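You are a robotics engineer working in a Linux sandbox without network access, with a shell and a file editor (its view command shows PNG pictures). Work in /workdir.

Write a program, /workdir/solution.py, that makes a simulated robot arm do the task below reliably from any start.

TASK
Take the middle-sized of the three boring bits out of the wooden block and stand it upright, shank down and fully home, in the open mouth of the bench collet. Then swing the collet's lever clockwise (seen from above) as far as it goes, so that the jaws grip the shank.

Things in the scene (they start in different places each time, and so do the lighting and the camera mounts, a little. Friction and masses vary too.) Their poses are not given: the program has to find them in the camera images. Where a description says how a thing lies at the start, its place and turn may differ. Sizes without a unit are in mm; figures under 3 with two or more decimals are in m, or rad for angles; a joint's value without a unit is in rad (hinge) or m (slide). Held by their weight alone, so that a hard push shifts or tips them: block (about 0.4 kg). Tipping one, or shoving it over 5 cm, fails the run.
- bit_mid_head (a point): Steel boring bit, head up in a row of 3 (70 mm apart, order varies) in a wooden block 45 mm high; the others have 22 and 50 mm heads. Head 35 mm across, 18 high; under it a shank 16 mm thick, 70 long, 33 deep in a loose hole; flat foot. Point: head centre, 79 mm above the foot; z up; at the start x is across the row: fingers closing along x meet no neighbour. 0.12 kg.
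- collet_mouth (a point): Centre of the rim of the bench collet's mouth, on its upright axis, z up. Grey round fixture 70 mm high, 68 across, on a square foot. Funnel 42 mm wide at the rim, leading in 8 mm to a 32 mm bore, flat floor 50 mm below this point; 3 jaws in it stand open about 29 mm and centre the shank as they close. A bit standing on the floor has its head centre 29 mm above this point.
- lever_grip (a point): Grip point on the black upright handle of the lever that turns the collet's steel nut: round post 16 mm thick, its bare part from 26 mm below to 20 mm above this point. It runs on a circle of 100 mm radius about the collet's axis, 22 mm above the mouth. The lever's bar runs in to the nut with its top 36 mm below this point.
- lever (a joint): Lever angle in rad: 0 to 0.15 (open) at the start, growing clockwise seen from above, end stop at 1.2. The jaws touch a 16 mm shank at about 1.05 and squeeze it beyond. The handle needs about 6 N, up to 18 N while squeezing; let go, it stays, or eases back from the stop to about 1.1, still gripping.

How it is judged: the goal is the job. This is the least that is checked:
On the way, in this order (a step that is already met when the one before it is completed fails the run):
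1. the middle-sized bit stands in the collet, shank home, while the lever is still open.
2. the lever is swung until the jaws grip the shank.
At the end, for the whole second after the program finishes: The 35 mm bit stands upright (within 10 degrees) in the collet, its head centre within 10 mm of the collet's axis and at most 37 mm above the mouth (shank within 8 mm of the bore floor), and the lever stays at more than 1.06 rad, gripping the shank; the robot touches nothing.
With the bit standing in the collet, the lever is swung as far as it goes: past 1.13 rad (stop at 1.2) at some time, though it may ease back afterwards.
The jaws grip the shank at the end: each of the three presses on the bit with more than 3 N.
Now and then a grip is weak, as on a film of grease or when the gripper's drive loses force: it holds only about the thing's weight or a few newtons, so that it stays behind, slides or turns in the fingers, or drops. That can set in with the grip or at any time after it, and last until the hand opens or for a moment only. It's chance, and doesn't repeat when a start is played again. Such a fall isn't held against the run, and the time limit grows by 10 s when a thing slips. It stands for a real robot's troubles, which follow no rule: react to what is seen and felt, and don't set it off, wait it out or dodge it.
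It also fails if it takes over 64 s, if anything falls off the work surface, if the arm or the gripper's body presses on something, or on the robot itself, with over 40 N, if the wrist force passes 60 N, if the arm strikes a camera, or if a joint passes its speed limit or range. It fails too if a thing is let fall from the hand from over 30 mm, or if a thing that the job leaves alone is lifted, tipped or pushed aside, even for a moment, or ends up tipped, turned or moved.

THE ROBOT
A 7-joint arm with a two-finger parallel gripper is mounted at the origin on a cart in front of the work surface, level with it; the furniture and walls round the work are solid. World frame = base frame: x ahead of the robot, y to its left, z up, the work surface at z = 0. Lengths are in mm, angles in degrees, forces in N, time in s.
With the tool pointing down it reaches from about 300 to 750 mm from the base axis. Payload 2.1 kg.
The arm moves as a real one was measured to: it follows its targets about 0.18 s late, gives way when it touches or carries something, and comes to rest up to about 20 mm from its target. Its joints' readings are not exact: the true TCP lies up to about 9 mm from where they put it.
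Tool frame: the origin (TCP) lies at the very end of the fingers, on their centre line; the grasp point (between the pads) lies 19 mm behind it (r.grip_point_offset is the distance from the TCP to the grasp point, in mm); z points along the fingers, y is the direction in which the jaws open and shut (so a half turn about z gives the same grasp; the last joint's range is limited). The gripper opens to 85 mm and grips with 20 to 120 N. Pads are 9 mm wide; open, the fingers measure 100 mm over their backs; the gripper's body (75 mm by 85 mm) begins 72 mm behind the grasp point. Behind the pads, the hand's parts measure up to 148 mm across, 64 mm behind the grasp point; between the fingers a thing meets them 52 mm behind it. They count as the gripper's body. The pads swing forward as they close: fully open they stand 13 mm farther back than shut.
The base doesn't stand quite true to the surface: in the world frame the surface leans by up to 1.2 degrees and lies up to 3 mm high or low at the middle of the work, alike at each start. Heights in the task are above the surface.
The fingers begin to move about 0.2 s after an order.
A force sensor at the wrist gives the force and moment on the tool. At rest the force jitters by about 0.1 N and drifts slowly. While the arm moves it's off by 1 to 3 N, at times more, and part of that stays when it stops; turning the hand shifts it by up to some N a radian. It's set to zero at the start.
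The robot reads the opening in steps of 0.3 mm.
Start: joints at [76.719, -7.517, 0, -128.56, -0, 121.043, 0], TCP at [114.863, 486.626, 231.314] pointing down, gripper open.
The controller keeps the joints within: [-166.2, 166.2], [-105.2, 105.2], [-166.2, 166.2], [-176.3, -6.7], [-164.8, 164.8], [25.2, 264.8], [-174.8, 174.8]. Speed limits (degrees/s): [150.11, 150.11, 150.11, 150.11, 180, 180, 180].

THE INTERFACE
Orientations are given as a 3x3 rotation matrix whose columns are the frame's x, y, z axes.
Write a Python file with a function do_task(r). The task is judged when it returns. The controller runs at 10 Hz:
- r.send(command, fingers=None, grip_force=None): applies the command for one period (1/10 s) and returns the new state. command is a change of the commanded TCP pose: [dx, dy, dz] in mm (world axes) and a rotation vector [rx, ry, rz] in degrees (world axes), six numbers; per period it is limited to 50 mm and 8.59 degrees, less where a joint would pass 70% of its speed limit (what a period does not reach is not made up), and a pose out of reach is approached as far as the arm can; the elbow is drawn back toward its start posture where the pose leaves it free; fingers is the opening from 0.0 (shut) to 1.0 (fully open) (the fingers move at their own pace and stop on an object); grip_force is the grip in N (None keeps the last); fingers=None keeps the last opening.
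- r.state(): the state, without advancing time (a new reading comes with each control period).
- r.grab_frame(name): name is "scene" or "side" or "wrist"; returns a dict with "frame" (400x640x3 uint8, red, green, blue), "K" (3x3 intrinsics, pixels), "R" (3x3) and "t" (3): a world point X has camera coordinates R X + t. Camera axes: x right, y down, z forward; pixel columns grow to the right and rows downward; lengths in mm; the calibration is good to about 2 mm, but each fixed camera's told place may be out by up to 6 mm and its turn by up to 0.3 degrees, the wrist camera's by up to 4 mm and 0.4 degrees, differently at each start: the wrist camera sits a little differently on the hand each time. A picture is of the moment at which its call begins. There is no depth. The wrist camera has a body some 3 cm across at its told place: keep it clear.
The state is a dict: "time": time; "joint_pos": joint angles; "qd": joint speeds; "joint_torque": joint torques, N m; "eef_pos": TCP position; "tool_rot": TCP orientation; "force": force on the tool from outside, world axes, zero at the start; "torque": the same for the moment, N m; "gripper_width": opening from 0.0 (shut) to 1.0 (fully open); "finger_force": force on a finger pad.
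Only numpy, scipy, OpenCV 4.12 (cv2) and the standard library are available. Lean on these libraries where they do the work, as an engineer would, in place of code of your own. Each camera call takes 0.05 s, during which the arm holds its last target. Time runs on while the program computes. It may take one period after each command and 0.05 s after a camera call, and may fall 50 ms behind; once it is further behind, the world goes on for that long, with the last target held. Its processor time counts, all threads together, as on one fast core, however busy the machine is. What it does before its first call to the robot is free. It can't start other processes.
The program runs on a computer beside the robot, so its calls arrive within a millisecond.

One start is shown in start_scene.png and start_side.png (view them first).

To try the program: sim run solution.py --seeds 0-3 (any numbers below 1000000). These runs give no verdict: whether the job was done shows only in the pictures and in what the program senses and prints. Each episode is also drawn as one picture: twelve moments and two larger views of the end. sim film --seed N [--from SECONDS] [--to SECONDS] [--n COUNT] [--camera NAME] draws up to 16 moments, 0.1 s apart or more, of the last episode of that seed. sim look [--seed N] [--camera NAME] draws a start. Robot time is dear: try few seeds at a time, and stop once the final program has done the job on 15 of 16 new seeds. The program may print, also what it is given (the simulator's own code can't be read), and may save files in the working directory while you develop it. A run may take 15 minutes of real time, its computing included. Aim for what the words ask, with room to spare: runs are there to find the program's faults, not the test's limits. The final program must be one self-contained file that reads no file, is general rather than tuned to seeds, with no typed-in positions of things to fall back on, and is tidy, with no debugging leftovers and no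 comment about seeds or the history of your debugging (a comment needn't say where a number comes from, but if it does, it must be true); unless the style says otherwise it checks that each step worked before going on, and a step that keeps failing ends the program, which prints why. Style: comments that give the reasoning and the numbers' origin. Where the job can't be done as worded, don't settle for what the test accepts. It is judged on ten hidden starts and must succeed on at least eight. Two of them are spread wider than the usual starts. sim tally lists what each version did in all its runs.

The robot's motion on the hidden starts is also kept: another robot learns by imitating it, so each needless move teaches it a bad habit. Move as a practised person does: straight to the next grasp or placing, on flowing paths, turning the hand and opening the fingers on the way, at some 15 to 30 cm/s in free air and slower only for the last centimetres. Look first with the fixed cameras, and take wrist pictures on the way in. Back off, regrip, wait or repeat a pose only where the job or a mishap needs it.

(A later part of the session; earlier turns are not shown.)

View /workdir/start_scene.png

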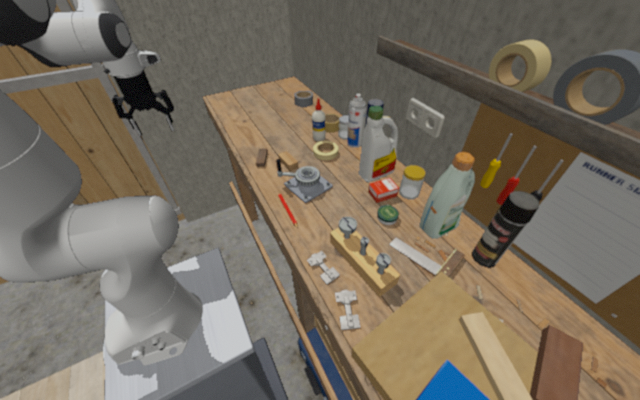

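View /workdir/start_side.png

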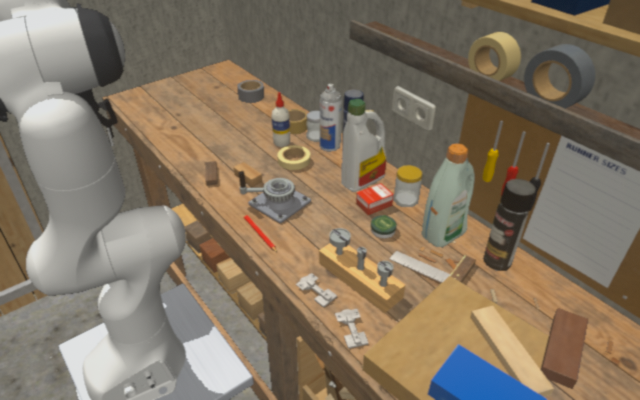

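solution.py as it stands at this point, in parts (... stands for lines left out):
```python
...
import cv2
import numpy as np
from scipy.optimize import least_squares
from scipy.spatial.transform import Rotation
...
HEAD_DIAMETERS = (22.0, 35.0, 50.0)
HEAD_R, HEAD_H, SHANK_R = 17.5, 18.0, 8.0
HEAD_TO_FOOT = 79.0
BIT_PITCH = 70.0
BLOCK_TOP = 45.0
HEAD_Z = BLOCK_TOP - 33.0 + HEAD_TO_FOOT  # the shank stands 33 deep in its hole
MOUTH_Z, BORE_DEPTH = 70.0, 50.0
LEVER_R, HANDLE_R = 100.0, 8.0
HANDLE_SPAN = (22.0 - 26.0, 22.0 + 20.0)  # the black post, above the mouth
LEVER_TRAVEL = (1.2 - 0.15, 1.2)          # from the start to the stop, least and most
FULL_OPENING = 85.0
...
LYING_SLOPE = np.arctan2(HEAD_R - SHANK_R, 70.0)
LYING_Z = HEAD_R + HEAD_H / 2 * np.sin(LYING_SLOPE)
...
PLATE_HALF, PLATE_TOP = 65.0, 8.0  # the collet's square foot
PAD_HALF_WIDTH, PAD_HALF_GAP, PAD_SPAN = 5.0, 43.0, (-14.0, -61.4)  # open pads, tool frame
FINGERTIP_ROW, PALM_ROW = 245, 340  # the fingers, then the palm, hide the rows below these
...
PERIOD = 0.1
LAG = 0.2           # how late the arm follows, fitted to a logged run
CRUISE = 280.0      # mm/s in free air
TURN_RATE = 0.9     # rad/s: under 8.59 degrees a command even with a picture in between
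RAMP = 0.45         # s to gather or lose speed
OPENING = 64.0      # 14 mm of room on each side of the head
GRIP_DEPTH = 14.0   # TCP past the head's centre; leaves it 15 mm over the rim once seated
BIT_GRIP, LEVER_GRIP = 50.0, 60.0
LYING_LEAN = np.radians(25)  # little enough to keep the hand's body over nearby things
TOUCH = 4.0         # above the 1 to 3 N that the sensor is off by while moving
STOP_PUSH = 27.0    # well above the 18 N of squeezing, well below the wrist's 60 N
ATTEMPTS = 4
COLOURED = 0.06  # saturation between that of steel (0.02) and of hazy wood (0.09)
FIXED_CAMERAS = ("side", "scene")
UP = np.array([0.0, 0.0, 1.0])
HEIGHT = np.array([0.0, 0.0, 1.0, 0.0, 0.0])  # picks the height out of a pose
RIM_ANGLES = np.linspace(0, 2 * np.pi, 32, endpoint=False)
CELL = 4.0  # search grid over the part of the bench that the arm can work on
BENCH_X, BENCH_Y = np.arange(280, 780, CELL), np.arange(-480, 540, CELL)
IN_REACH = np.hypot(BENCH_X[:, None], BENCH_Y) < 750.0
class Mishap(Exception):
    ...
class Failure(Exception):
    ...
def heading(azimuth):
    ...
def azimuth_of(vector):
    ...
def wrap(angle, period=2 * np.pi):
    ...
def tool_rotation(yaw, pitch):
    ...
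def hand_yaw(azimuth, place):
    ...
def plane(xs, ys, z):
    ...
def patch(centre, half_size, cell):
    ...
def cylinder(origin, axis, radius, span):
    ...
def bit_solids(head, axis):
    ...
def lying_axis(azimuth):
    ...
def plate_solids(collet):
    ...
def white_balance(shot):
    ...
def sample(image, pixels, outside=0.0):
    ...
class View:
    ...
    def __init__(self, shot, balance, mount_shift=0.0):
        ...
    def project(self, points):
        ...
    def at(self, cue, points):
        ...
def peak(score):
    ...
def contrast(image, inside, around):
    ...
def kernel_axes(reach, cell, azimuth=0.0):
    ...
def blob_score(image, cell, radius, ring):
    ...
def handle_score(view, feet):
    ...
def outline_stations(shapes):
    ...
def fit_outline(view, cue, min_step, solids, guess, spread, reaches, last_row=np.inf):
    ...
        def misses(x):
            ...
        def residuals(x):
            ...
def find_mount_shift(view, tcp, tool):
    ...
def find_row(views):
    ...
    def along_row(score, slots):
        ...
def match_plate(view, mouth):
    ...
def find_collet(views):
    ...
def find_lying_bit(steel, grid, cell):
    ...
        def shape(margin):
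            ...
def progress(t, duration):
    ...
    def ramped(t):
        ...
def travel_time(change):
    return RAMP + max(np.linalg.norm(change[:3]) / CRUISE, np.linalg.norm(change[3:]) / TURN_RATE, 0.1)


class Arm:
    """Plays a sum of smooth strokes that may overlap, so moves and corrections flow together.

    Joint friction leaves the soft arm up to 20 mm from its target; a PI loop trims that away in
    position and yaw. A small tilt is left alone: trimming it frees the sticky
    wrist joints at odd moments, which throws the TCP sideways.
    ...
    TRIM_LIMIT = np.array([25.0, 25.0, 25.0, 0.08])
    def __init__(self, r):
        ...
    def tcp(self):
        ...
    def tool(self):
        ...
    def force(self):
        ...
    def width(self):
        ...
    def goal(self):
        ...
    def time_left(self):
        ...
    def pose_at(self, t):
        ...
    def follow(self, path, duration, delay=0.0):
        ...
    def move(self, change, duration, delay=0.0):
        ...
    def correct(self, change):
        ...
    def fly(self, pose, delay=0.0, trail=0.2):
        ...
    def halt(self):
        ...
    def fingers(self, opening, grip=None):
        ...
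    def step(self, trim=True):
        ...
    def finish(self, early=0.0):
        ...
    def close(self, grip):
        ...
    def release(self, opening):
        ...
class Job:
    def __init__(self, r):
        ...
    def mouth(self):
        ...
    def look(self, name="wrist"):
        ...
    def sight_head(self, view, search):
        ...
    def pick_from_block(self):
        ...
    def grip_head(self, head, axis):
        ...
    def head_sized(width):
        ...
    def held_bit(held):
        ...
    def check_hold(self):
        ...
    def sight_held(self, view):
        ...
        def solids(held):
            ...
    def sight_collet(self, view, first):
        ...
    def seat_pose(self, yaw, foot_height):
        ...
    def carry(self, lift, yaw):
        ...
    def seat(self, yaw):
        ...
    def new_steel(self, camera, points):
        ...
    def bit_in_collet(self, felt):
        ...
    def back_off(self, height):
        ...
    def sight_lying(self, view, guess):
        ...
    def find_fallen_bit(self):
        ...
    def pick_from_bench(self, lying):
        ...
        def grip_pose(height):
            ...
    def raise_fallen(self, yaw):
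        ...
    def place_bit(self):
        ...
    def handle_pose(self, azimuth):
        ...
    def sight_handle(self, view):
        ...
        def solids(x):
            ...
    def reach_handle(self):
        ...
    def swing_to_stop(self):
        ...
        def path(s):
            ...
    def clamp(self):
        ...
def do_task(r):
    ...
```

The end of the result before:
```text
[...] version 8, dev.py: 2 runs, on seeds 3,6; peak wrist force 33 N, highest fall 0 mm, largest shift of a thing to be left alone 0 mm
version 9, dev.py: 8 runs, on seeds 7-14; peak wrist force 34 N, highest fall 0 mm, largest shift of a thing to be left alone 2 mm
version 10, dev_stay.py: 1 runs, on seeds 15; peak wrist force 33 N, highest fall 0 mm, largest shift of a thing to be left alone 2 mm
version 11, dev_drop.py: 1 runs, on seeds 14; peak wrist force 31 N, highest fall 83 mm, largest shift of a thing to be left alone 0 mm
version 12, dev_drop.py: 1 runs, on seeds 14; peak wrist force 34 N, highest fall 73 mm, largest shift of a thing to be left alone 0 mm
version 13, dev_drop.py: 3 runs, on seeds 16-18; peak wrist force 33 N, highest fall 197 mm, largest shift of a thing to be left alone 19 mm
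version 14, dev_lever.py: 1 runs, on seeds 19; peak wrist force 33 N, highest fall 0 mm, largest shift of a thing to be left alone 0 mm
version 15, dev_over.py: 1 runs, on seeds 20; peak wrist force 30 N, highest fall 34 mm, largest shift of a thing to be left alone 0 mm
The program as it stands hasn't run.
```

```bash
cd /workdir && sed -n '/^    def pick_from_bench/,$p' solution.py; sim tally | head -20; sim --help
```

```text
    def pick_from_bench(self, lying):
        """Grip a fallen bit's head with the hand leaning away from the shank.

        The wrist can then stand the bit up by leaning the other way.
        """
        arm, hover = self.arm, 125.0  # the fingertips cross over the standing bits

        def grip_pose(height):
            bearing = azimuth_of(lying)
            yaw = bearing + np.clip(wrap(lying[3] - bearing), -2.95, 2.95)  # the last joint's range
            tcp = lying[:3] + tool_rotation(yaw, LYING_LEAN).apply([0, 0, 13.0])  # 7 mm over the bench
            return np.array([*(tcp + height * UP), yaw, LYING_LEAN])

        arm.fly(grip_pose(hover))
        arm.finish(early=0.2)
        rest = arm.force
        arm.move(-hover * UP, 1.8)
        while arm.time_left > -LAG:
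            arm.step()
            if arm.force[2] - rest[2] > 2 * TOUCH:
                if arm.tcp[2] > lying[2]:
                    self.back_off(lying[2] + hover)
                    raise Failure("the fallen bit lies too close to something for the fingers to fit")
                arm.halt()  # the fingertips are on the bench, which is deep enough
                arm.move((arm.tcp[2] + 2 - arm.goal[2]) * UP, 0.3)
                arm.finish()
                break
            if 30 < arm.tcp[2] - lying[2] < 100 and (fit := self.sight_lying(self.look(), lying)) is not None:
                before, lying = grip_pose(0.0), (lying + fit) / 2
                change = grip_pose(0.0) - before
                arm.correct(np.append(change[:3], wrap(change[3])))
        self.grip_head(lying[:3], lying_axis(lying[3]))

    def raise_fallen(self, yaw):
        """Lift the bit clear of the row and turn to `yaw` with the hand upright."""
        arm = self.arm
        lift, turn = 185.0 * UP, np.array([0.0, 0.0, 0.0, yaw, 0.0]) - arm.goal * [0, 0, 0, 1, 1]
        arm.move(lift, travel_time(lift) + 0.2)
        arm.move(turn, travel_time(turn), delay=0.8)
        while arm.time_left > 0.4:
            arm.step()
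            self.check_hold()
            if arm.tcp[2] > 120:
                self.sight_held(self.look())

    def place_bit(self):
        """Get the bit into the collet from wherever it is, and the hand to the lever's handle."""
        arm, in_block = self.arm, True
        for _ in range(ATTEMPTS):
            try:
                if in_block:
                    while not self.pick_from_block():
                        if self.held is not None:  # it was there before it slipped
                            in_block = False
                            raise Mishap("the bit is no longer in the block")
                        if not self.other_heads:
                            raise Failure("the wrist camera finds no 35 mm head in the block")
                        self.head, self.row = self.other_heads.pop(0)
                    # Lift the foot 20 mm over the other heads, and turn the hand along the
                    # lever already, so that it can slide straight out to the handle.
                    yaw = hand_yaw(self.lever, self.mouth)
                    self.carry(HEAD_TO_FOOT + HEAD_H / 2 + 20, yaw)
                    self.seat(yaw)
                elif not self.bit_in_collet(felt=False):  # it may have dropped straight in
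                    self.pick_from_bench(self.find_fallen_bit())
                    # Leaning the hand straight back would line it up with the forearm, where
                    # the wrist flips; it leans to the side away from the lever instead.
                    yaw = azimuth_of(self.mouth) + np.radians(45)
                    self.raise_fallen(yaw)
                    self.carry(0.0, yaw)
                    self.seat(yaw)
                self.reach_handle()
                if self.bit_in_collet(felt=True):
                    return
                raise Mishap("the bit does not stand in the collet")
            except Mishap as mishap:
                print(f"{arm.state['time']:.1f} s: {mishap}")
                # A bit that was lost right over its hole is looked for there first.
                in_block = in_block and np.linalg.norm((arm.tcp - self.head)[:2]) < 25
                self.back_off(self.head[2] + 42 if in_block else 220.0)
        raise Failure("the bit could not be stood in the collet")

    # ------------------------------------- The lever ------------------------------------

    def handle_pose(self, azimuth):
        """Pads on the post, closing along its path; the fingertips stay 30 mm over the bar."""
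        yaw = hand_yaw(self.lever_start, self.mouth) + azimuth - self.lever_start
        return np.array([*(self.mouth + LEVER_R * heading(azimuth) + 17 * UP), yaw, 0.0])

    def sight_handle(self, view):
        """The lever's azimuth in a wrist picture, or None."""
        def solids(x):
            return [cylinder(self.mouth + (LEVER_R + x[1]) * heading(x[0]), UP, HANDLE_R, HANDLE_SPAN)]

        if view.project(solids([self.lever, 0.0])[0])[:, 1].max() > PALM_ROW + 15:
            return None
        azimuths = self.lever + np.arange(-0.5, 0.5, 0.01)
        score = handle_score(view, (self.mouth + LEVER_R * heading(azimuths))[None])[0]
        guess = azimuths[score >= 0.8 * score.max()].mean()
        fit, share = fit_outline(view, view.light, 0.2, solids, [guess, 0.0], [0.1, 3.0], (6, 3), PALM_ROW)
        return fit[0] if share > 0.35 else None

    def reach_handle(self):
        """Bring the open fingers round the handle, sighting it on the way."""
        arm = self.arm
        change = self.handle_pose(self.lever) - arm.goal
        aside = abs(change[:3] @ heading(self.lever + np.pi / 2))
        sliding = aside < 15 and np.abs(change[3:]).max() < 0.25 and change[2] > -25
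        if sliding:  # from the seated bit the post comes straight in between the fingers
            arm.move(change * HEIGHT, 0.5)
            arm.move(change * (1 - HEIGHT), 1.0)
        else:
            rise = max(0.0, change[2] + 65) * UP
            arm.move(rise, 0.7)
            arm.fly(self.handle_pose(self.lever) + 55 * HEIGHT, delay=0.5 if rise.any() else 0.0)
            arm.move(-55 * UP, 1.0, delay=arm.time_left - 0.2)
        azimuth = None
        while arm.time_left > 0:
            arm.step()
            if azimuth is None and arm.time_left < (0.4 if sliding else 0.9):
                view = self.look()
                if not sliding:  # the readings' error is another after a big change of posture
                    self.sight_collet(view, first=True)
                azimuth = self.sight_handle(view)
                self.lever = self.lever if azimuth is None else azimuth
                change = self.handle_pose(self.lever) - arm.goal
                if np.linalg.norm(change[:3]) > 2.0:
                    arm.correct(change)

    def swing_to_stop(self):
        """Swing the gripped handle clockwise until the stop is felt."""
        arm = self.arm
        start, rest, rest_tool = self.lever, arm.force, arm.tool
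        # The sensor has an offset that turns with the hand and was zeroed in the start pose;
        # the reading in free air gives it. The last rows keep it small if the hand has hardly turned.
        offset = np.linalg.lstsq(np.vstack([rest_tool - arm.start_tool, 0.1 * np.eye(3)]),
                                 np.append(rest, np.zeros(3)), rcond=None)[0]
        width = arm.close(LEVER_GRIP)
        if not 7 < width < 22:
            raise Mishap(f"the fingers closed to {width:.0f} mm, not on the handle")

        # The arm is soft (about 0.3 N/mm), so its target must run ahead along the tangent:
        # by 15 mm to keep the lever moving, and by up to 14 cm more to squeeze and meet the stop.
        end = self.lever_start - np.mean(LEVER_TRAVEL)
        arc, first = min(end - start, 0.0), self.handle_pose(start)
        duration = RAMP + max(0.3, -arc / TURN_RATE)

        def path(s):
            azimuth = start + s * arc
            lead = 15.0 * min(1.0, 10 * s) * heading(azimuth - np.pi / 2)
            return self.handle_pose(azimuth) - first + np.pad(lead, (0, 2))

        arm.follow(path, duration)
        arm.move(140 * heading(end - np.pi / 2), 2.0, delay=duration - 0.35)
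        while True:
            arm.step(trim=False)
            azimuth = self.lever + wrap(azimuth_of(arm.tcp - self.mouth) - self.lever)
            push = (arm.force - rest - (arm.tool - rest_tool) @ offset) @ heading(azimuth + np.pi / 2)
            if not 5 < arm.width < 30 or self.lever_start - azimuth > LEVER_TRAVEL[1] + 0.2:
                trouble = "the handle slipped out of the fingers"
                break
            self.lever = azimuth
            if push > STOP_PUSH:
                short = self.lever_start - azimuth < LEVER_TRAVEL[0] - 0.1
                trouble = "the lever jammed short of its stop" if short else None
                break
            if arm.time_left < -0.5:
                trouble = "the lever's stop was not felt"
                break

        # Take the load off before opening, or the hand would spring ahead.
        arm.halt()
        arm.move(self.handle_pose(azimuth) - arm.goal, 0.55)
        while arm.time_left > 0.25:
            arm.step(trim=False)
        arm.release(55.0)  # room for the handle to ease back by 10 mm
        if trouble:
            raise Mishap(trouble)

    def clamp(self):
        """Close the collet, lift the hand clear and check that the lever stays."""
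        arm, self.lever_start = self.arm, self.lever
        for attempt in range(ATTEMPTS):
            try:
                if attempt:
                    self.reach_handle()
                self.swing_to_stop()
                stop = self.lever
                arm.move(55 * UP, 0.75)
                arm.finish(early=-0.1)
                azimuth = self.sight_handle(self.look())
                if azimuth is None or azimuth - stop < 0.2:  # easing back by 0.1 is normal
                    return
                self.lever = azimuth
                raise Mishap("the lever has come open again")
            except Mishap as mishap:
                print(f"{arm.state['time']:.1f} s: {mishap}")
                self.back_off(self.handle_pose(self.lever)[2] + 55)
        raise Failure("the lever could not be swung to its stop")


def do_task(r):
    try:
        job = Job(r)
        job.place_bit()
        job.clamp()
        print("Done: the bit stands in the collet and the lever has been swung to its stop.")
    except Failure as failure:
        print(f"Stopped: {failure}.")
versions 1-3: 65 runs
version 4, dev.py: 1 runs, on seeds 0; peak wrist force 14 N, highest fall 0 mm, largest shift of a thing to be left alone 0 mm
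version 5, dev.py: 2 runs, on seeds 1-2; peak wrist force 33 N, highest fall 0 mm, largest shift of a thing to be left alone 0 mm
version 6, dev.py: 4 runs, on seeds 3-6; peak wrist force 33 N, highest fall 0 mm, largest shift of a thing to be left alone 1 mm
version 7, dev.py: 1 runs, on seeds 3; peak wrist force 33 N, highest fall 0 mm, largest shift of a thing to be left alone 14 mm
version 8, dev.py: 2 runs, on seeds 3,6; peak wrist force 33 N, highest fall 0 mm, largest shift of a thing to be left alone 0 mm
version 9, dev.py: 8 runs, on seeds 7-14; peak wrist force 34 N, highest fall 0 mm, largest shift of a thing to be left alone 2 mm
version 10, dev_stay.py: 1 runs, on seeds 15; peak wrist force 33 N, highest fall 0 mm, largest shift of a thing to be left alone 2 mm
version 11, dev_drop.py: 1 runs, on seeds 14; peak wrist force 31 N, highest fall 83 mm, largest shift of a thing to be left alone 0 mm
version 12, dev_drop.py: 1 runs, on seeds 14; peak wrist force 34 N, highest fall 73 mm, largest shift of a thing to be left alone 0 mm
version 13, dev_drop.py: 3 runs, on seeds 16-18; peak wrist force 33 N, highest fall 197 mm, largest shift of a thing to be left alone 19 mm
version 14, dev_lever.py: 1 runs, on seeds 19; peak wrist force 33 N, highest fall 0 mm, largest shift of a thing to be left alone 0 mm
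version 15, dev_over.py: 1 runs, on seeds 20; peak wrist force 30 N, highest fall 34 mm, largest shift of a thing to be left alone 0 mm
The program as it stands hasn't run.
usage: sim [-h] {run,look,film,tally} ...

positional arguments:
  {run,look,film,tally}

options:
  -h, --help            show this help message and exit
```

```bash
cd /workdir && python3 - <<'E'
s=open('solution.py').read()
s=s.replace("""    position and yaw. A small tilt is left alone: trimming it frees the sticky
    wrist joints at odd moments, which throws the TCP sideways.""","""    position and yaw. A small tilt is left alone: trimming it frees the sticky wrist joints at
    odd moments, which throws the TCP sideways.""")
open('solution.py','w').write(s)
E
sim run solution.py --seeds 200-203
```

```text
seed 200: ran (17.42 s, 0.17 s of it while the program computed)
  peaks (forces smoothed over 0.04 s; joint_speed as a share of its limit): {'wrist_N': 32.37, 'joint_speed': 0.39}
  printed:
    Done: the bit stands in the collet and the lever has been swung to its stop.
seed 201: ran (17.41 s, 0.16 s of it while the program computed)
  peaks (forces smoothed over 0.04 s; joint_speed as a share of its limit): {'wrist_N': 34.06, 'joint_speed': 0.37}
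  printed:
    Done: the bit stands in the collet and the lever has been swung to its stop.
seed 202: ran (15.72 s, 0.17 s of it while the program computed)
  peaks (forces smoothed over 0.04 s; joint_speed as a share of its limit): {'wrist_N': 33.09, 'joint_speed': 0.31}
  printed:
    Done: the bit stands in the collet and the lever has been swung to its stop.
seed 203: ran (15.2 s, 0.15 s of it while the program computed)
  peaks (forces smoothed over 0.04 s; joint_speed as a share of its limit): {'wrist_N': 31.06, 'joint_speed': 0.3}
  printed:
    Done: the bit stands in the collet and the lever has been swung to its stop.
seed 200 drawn, picture: /workdir/pics/film_95_200.png
seed 201 drawn, picture: /workdir/pics/film_95_201.png
seed 202 drawn, picture: /workdir/pics/film_95_202.png
seed 203 drawn, picture: /workdir/pics/film_95_203.png
4 run
```

View /workdir/pics/film_95_200.png

View /workdir/pics/film_95_201.png

View /workdir/pics/film_95_202.png

View /workdir/pics/film_95_203.png

```bash
cd /workdir && sim tally | tail -2
```

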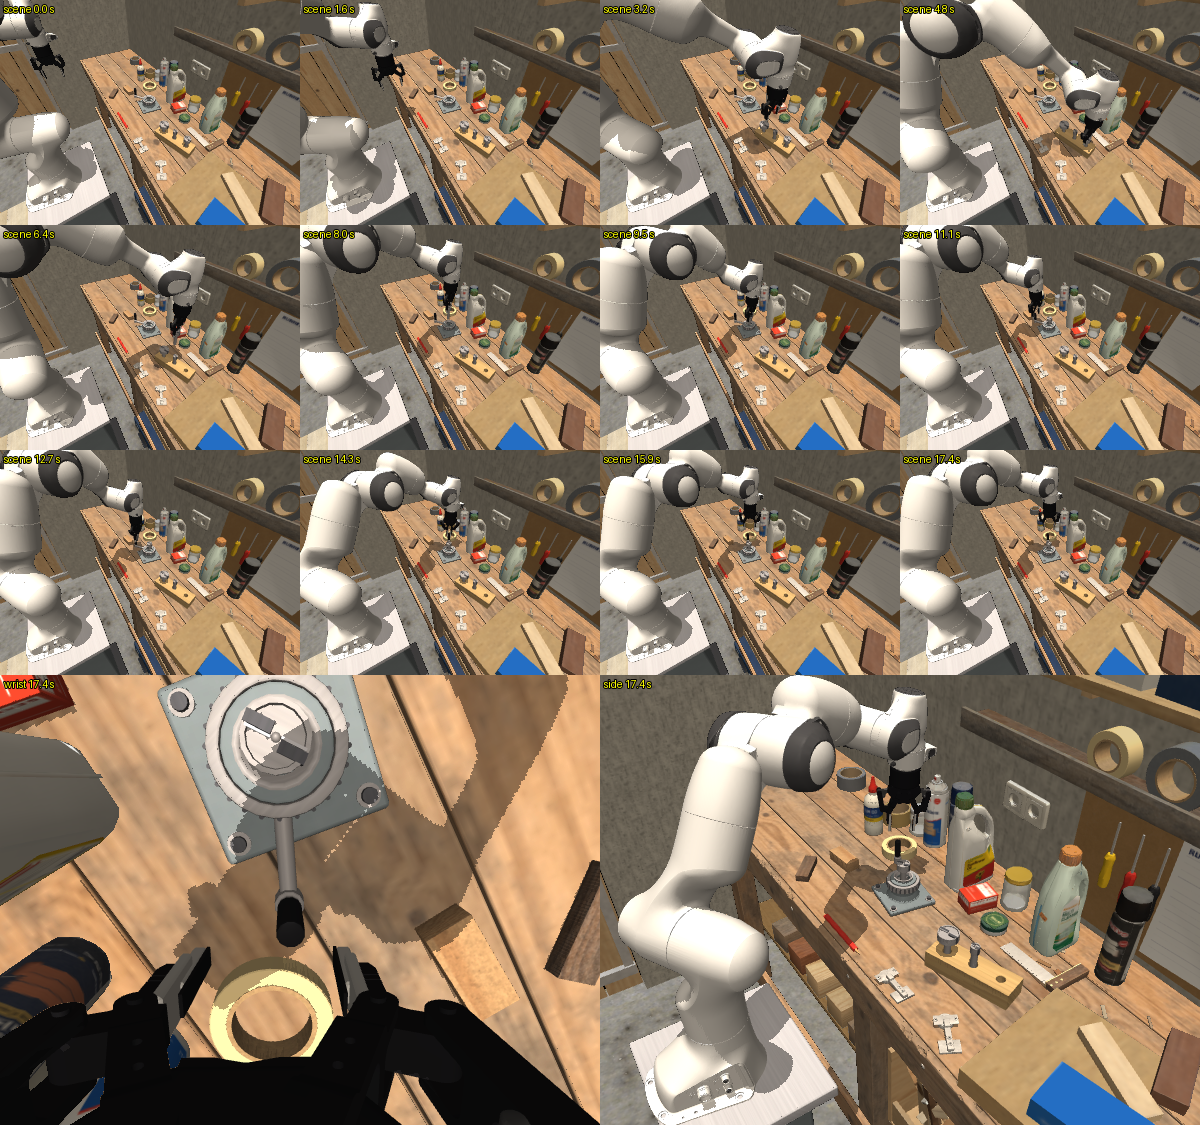

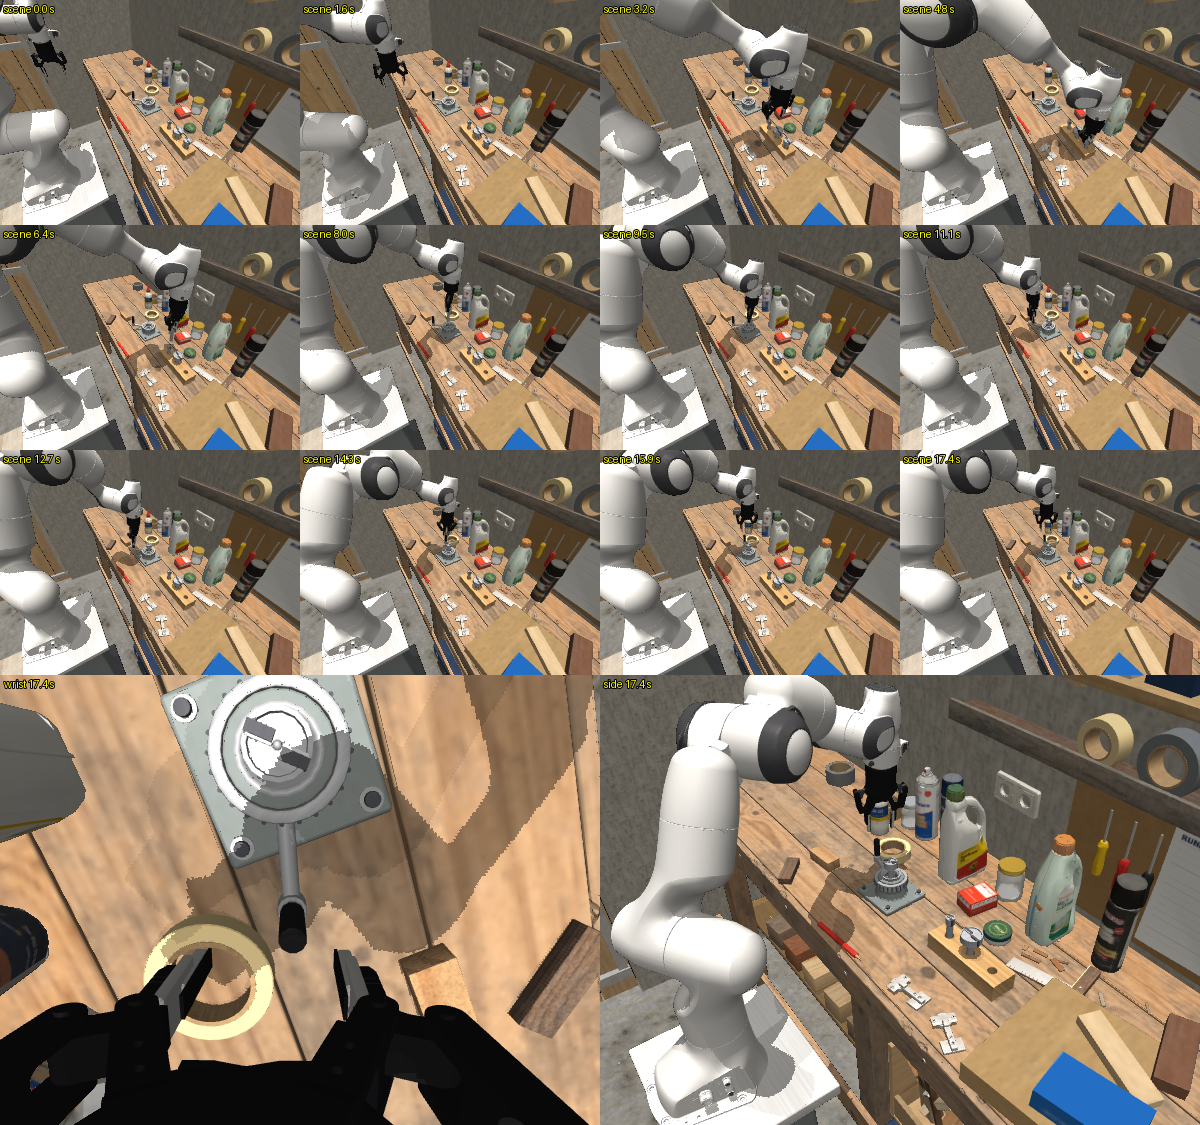

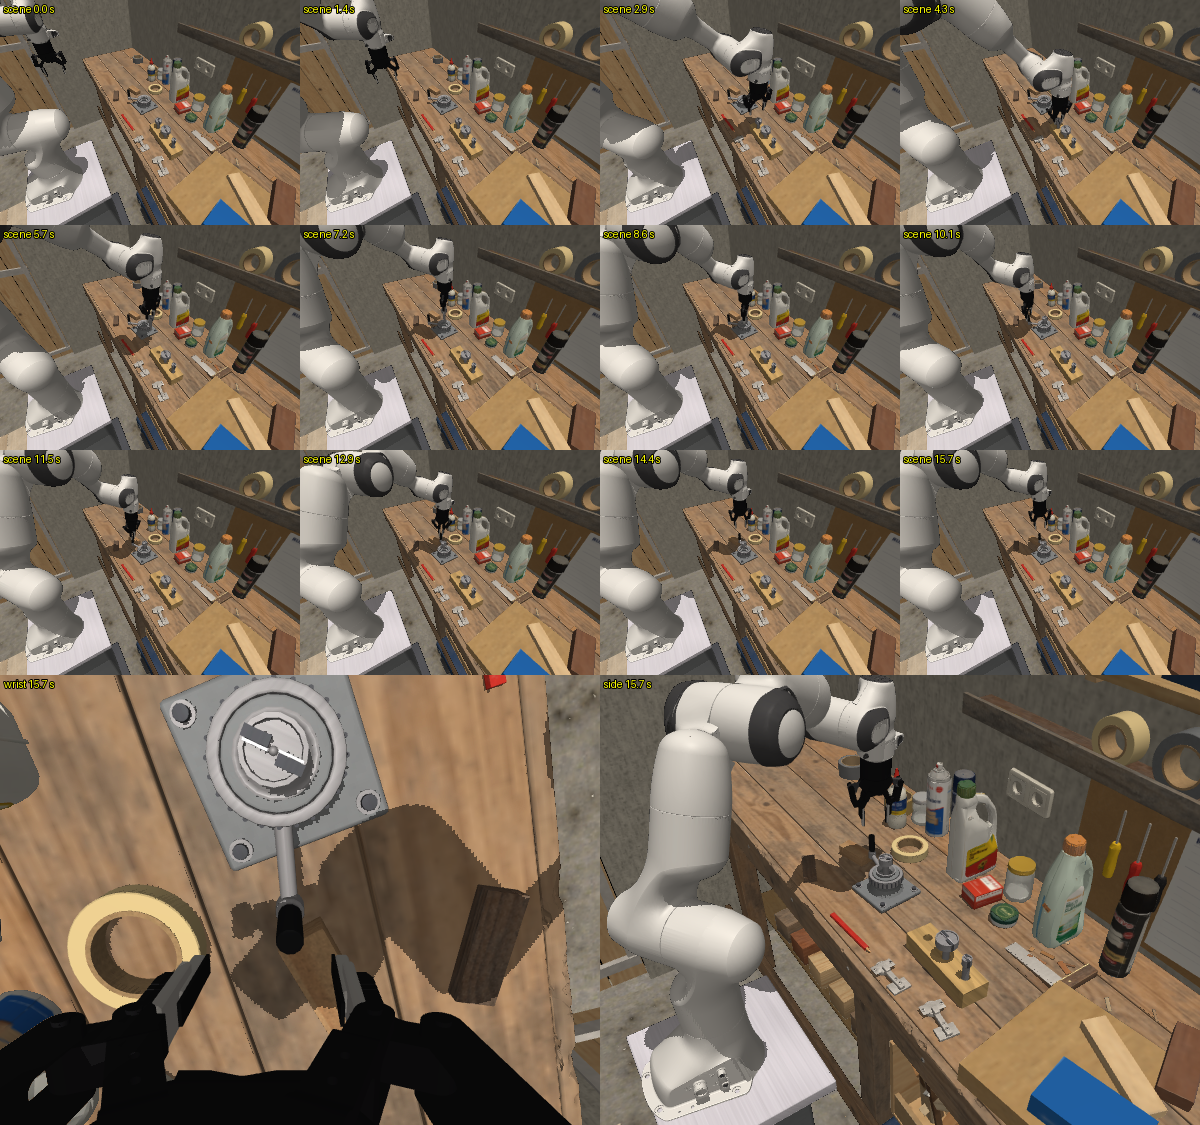

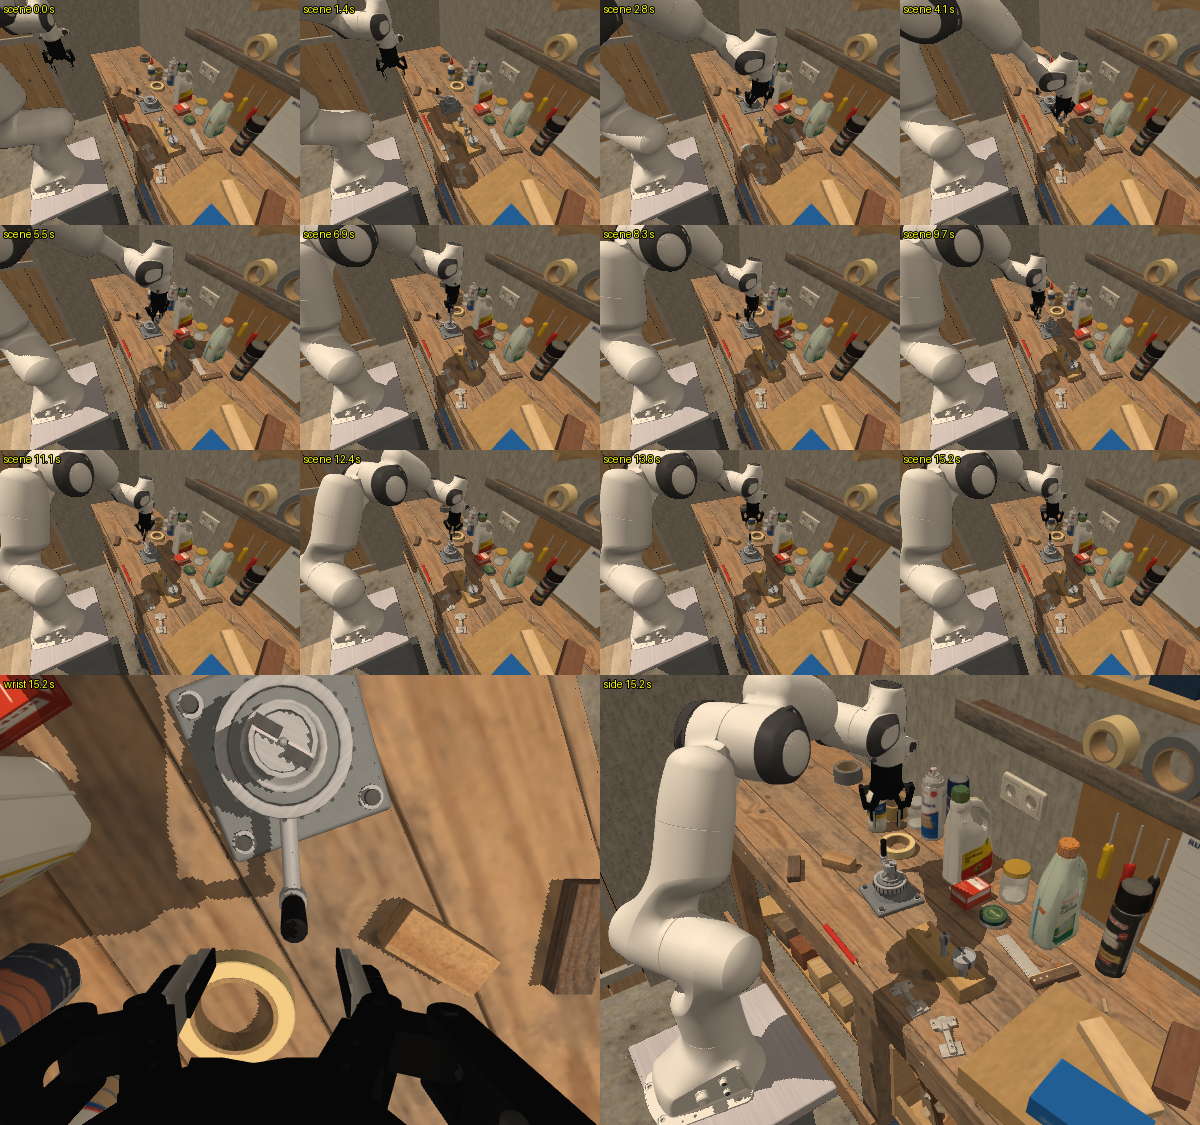

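```text
version 15, dev_over.py: 1 runs, on seeds 20; peak wrist force 30 N, highest fall 34 mm, largest shift of a thing to be left alone 0 mm
version 16, solution.py as it stands: 4 runs, on seeds 200-203; peak wrist force 34 N, highest fall 0 mm, largest shift of a thing to be left alone 0 mm
```

```bash
cd /workdir && sim run solution.py --seeds 204-209; sim tally | tail -1
```

```text
seed 204: ran (17.41 s, 0.16 s of it while the program computed)
  peaks (forces smoothed over 0.04 s; joint_speed as a share of its limit): {'wrist_N': 32.73, 'joint_speed': 0.4}
  printed:
    Done: the bit stands in the collet and the lever has been swung to its stop.
seed 205: ran (17.26 s, 0.16 s of it while the program computed)
  peaks (forces smoothed over 0.04 s; joint_speed as a share of its limit): {'wrist_N': 32.86, 'joint_speed': 0.34}
  printed:
    Done: the bit stands in the collet and the lever has been swung to its stop.
seed 206: ran (16.37 s, 0.17 s of it while the program computed)
  peaks (forces smoothed over 0.04 s; joint_speed as a share of its limit): {'wrist_N': 30.23, 'joint_speed': 0.33}
  printed:
    Done: the bit stands in the collet and the lever has been swung to its stop.
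seed 207: ran (16.25 s, 0.15 s of it while the program computed)
  peaks (forces smoothed over 0.04 s; joint_speed as a share of its limit): {'wrist_N': 30.98, 'joint_speed': 0.32}
  printed:
    Done: the bit stands in the collet and the lever has been swung to its stop.
seed 208: ran (16.8 s, 0.15 s of it while the program computed)
  peaks (forces smoothed over 0.04 s; joint_speed as a share of its limit): {'wrist_N': 30.07, 'joint_speed': 0.33}
  printed:
    Done: the bit stands in the collet and the lever has been swung to its stop.
seed 209: ran (15.8 s, 0.15 s of it while the program computed)
  peaks (forces smoothed over 0.04 s; joint_speed as a share of its limit): {'wrist_N': 30.76, 'joint_speed': 0.33}
  printed:
    Done: the bit stands in the collet and the lever has been swung to its stop.
seed 204 drawn, picture: /workdir/pics/film_101_204.png
seed 205 drawn, picture: /workdir/pics/film_101_205.png
seed 206 drawn, picture: /workdir/pics/film_101_206.png
seed 207 drawn, picture: /workdir/pics/film_101_207.png
seed 208 drawn, picture: /workdir/pics/film_101_208.png
seed 209 drawn, picture: /workdir/pics/film_101_209.png
6 run
version 16, solution.py as it stands: 10 runs, on seeds 200-209; peak wrist force 34 N, highest fall 0 mm, largest shift of a thing to be left alone 0 mm
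```

```bash
cd /workdir && python3 -c "
import cv2,numpy as np,glob
im=[cv2.resize(cv2.imread(f)[675:],None,fx=.8,fy=.8,interpolation=cv2.INTER_AREA) for f in sorted(glob.glob('pics/film_101_20*.png'))]
cv2.imwrite('o.png',np.vstack([np.hstack(im[i:i+2]) for i in (0,2,4)]))"
```

View /workdir/o.png

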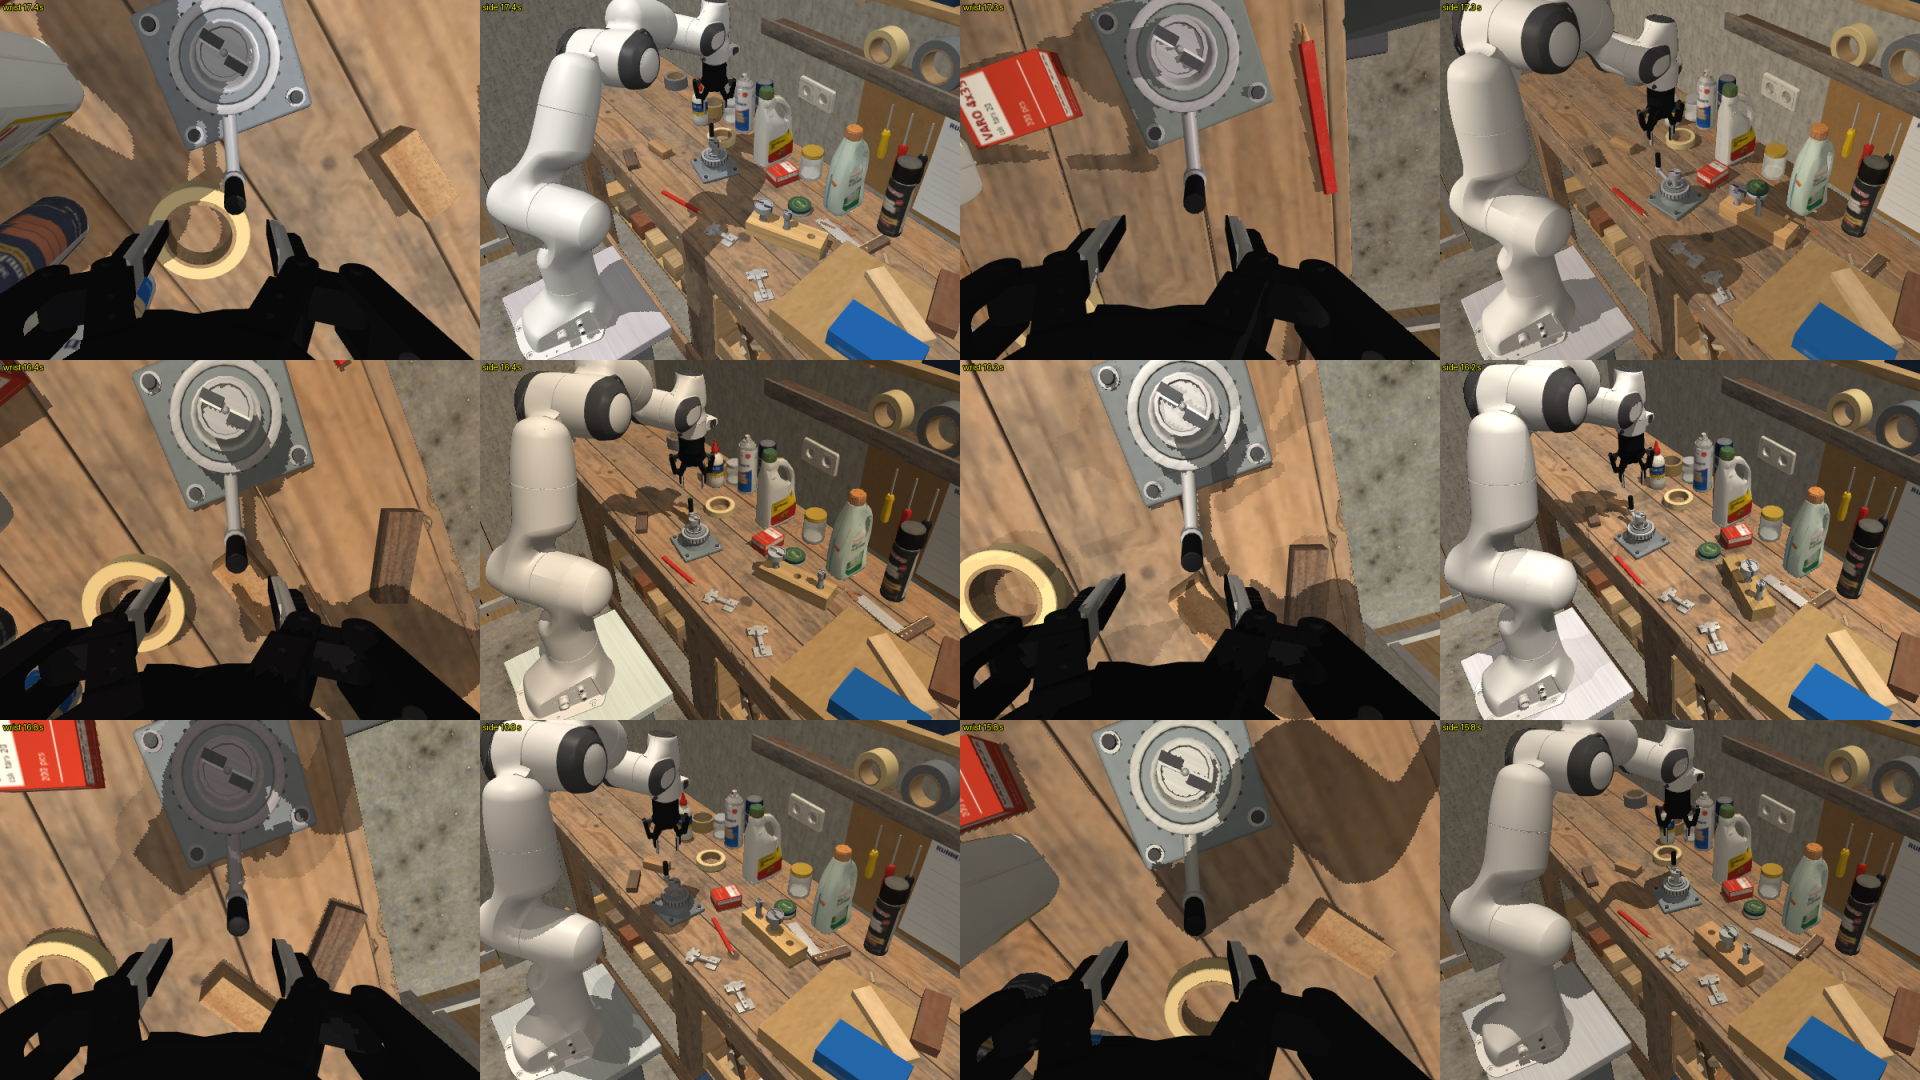

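```bash
cd /workdir && sim run solution.py --seeds 210-215; sim tally | tail -1; python3 -c "
import cv2,numpy as np,glob
im=[cv2.resize(cv2.imread(f)[675:],None,fx=.8,fy=.8,interpolation=cv2.INTER_AREA) for f in sorted(glob.glob('pics/film_*_21[0-5].png'))]
cv2.imwrite('o.png',np.vstack([np.hstack(im[i:i+2]) for i in (0,2,4)]))"
```

View /workdir/o.png

```text
seed 210: ran (16.31 s, 0.16 s of it while the program computed)
  peaks (forces smoothed over 0.04 s; joint_speed as a share of its limit): {'wrist_N': 33.44, 'joint_speed': 0.36}
  printed:
    Done: the bit stands in the collet and the lever has been swung to its stop.
seed 211: ran (16.46 s, 0.16 s of it while the program computed)
  peaks (forces smoothed over 0.04 s; joint_speed as a share of its limit): {'wrist_N': 33.05, 'joint_speed': 0.38}
  printed:
    Done: the bit stands in the collet and the lever has been swung to its stop.
seed 212: ran (16.9 s, 0.15 s of it while the program computed)
  peaks (forces smoothed over 0.04 s; joint_speed as a share of its limit): {'wrist_N': 30.8, 'joint_speed': 0.41}
  printed:
    Done: the bit stands in the collet and the lever has been swung to its stop.
seed 213: ran (16.01 s, 0.16 s of it while the program computed)
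  peaks (forces smoothed over 0.04 s; joint_speed as a share of its limit): {'wrist_N': 29.42, 'joint_speed': 0.32}
  printed:
    Done: the bit stands in the collet and the lever has been swung to its stop.
seed 214: ran (17.02 s, 0.17 s of it while the program computed)
  peaks (forces smoothed over 0.04 s; joint_speed as a share of its limit): {'wrist_N': 34.37, 'joint_speed': 0.35}
  printed:
    Done: the bit stands in the collet and the lever has been swung to its stop.
seed 215: ran (16.32 s, 0.12 s of it while the program computed)
  peaks (forces smoothed over 0.04 s; joint_speed as a share of its limit): {'wrist_N': 33.74, 'joint_speed': 0.28}
  printed:
    Done: the bit stands in the collet and the lever has been swung to its stop.
seed 210 drawn, picture: /workdir/pics/film_107_210.png
seed 211 drawn, picture: /workdir/pics/film_107_211.png
seed 212 drawn, picture: /workdir/pics/film_107_212.png
seed 213 drawn, picture: /workdir/pics/film_107_213.png
seed 214 drawn, picture: /workdir/pics/film_107_214.png
seed 215 drawn, picture: /workdir/pics/film_107_215.png
6 run
version 16, solution.py as it stands: 16 runs, on seeds 200-215; peak wrist force 34 N, highest fall 0 mm, largest shift of a thing to be left alone 2 mm
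```

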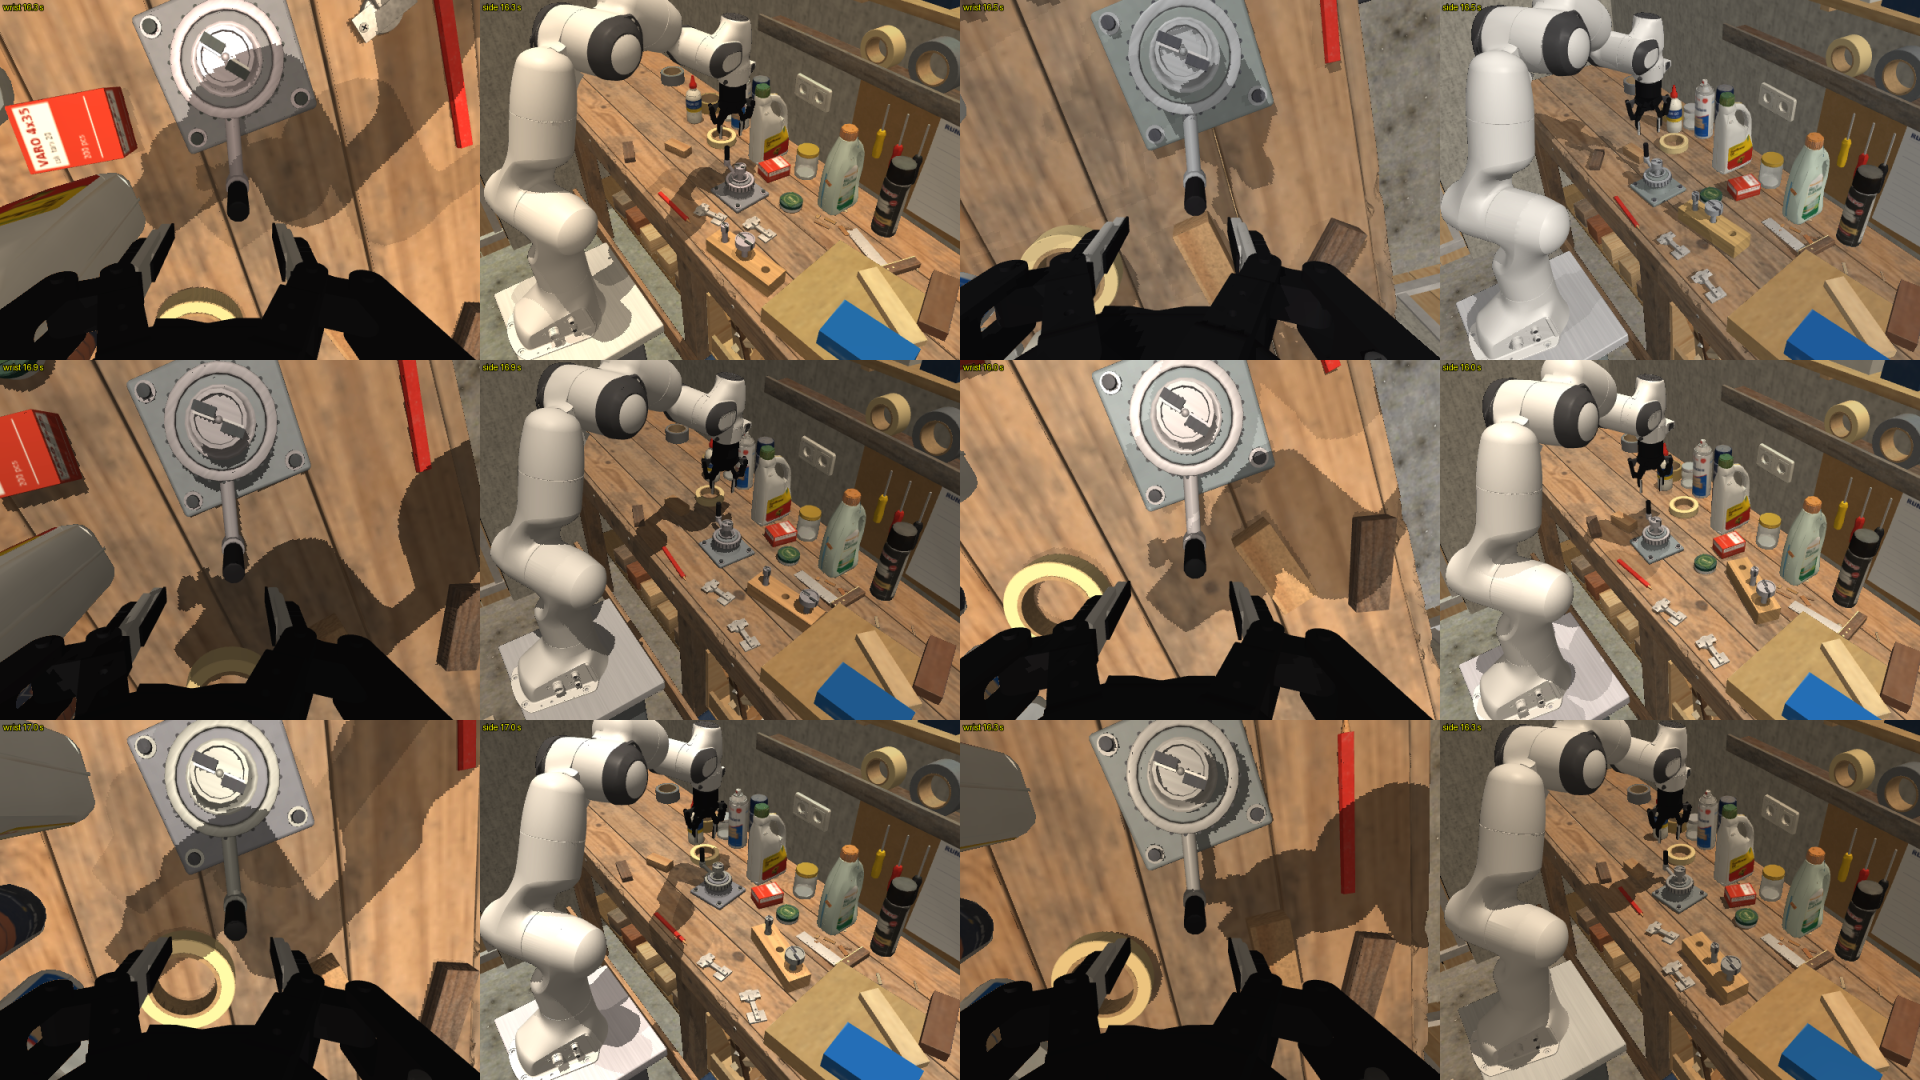

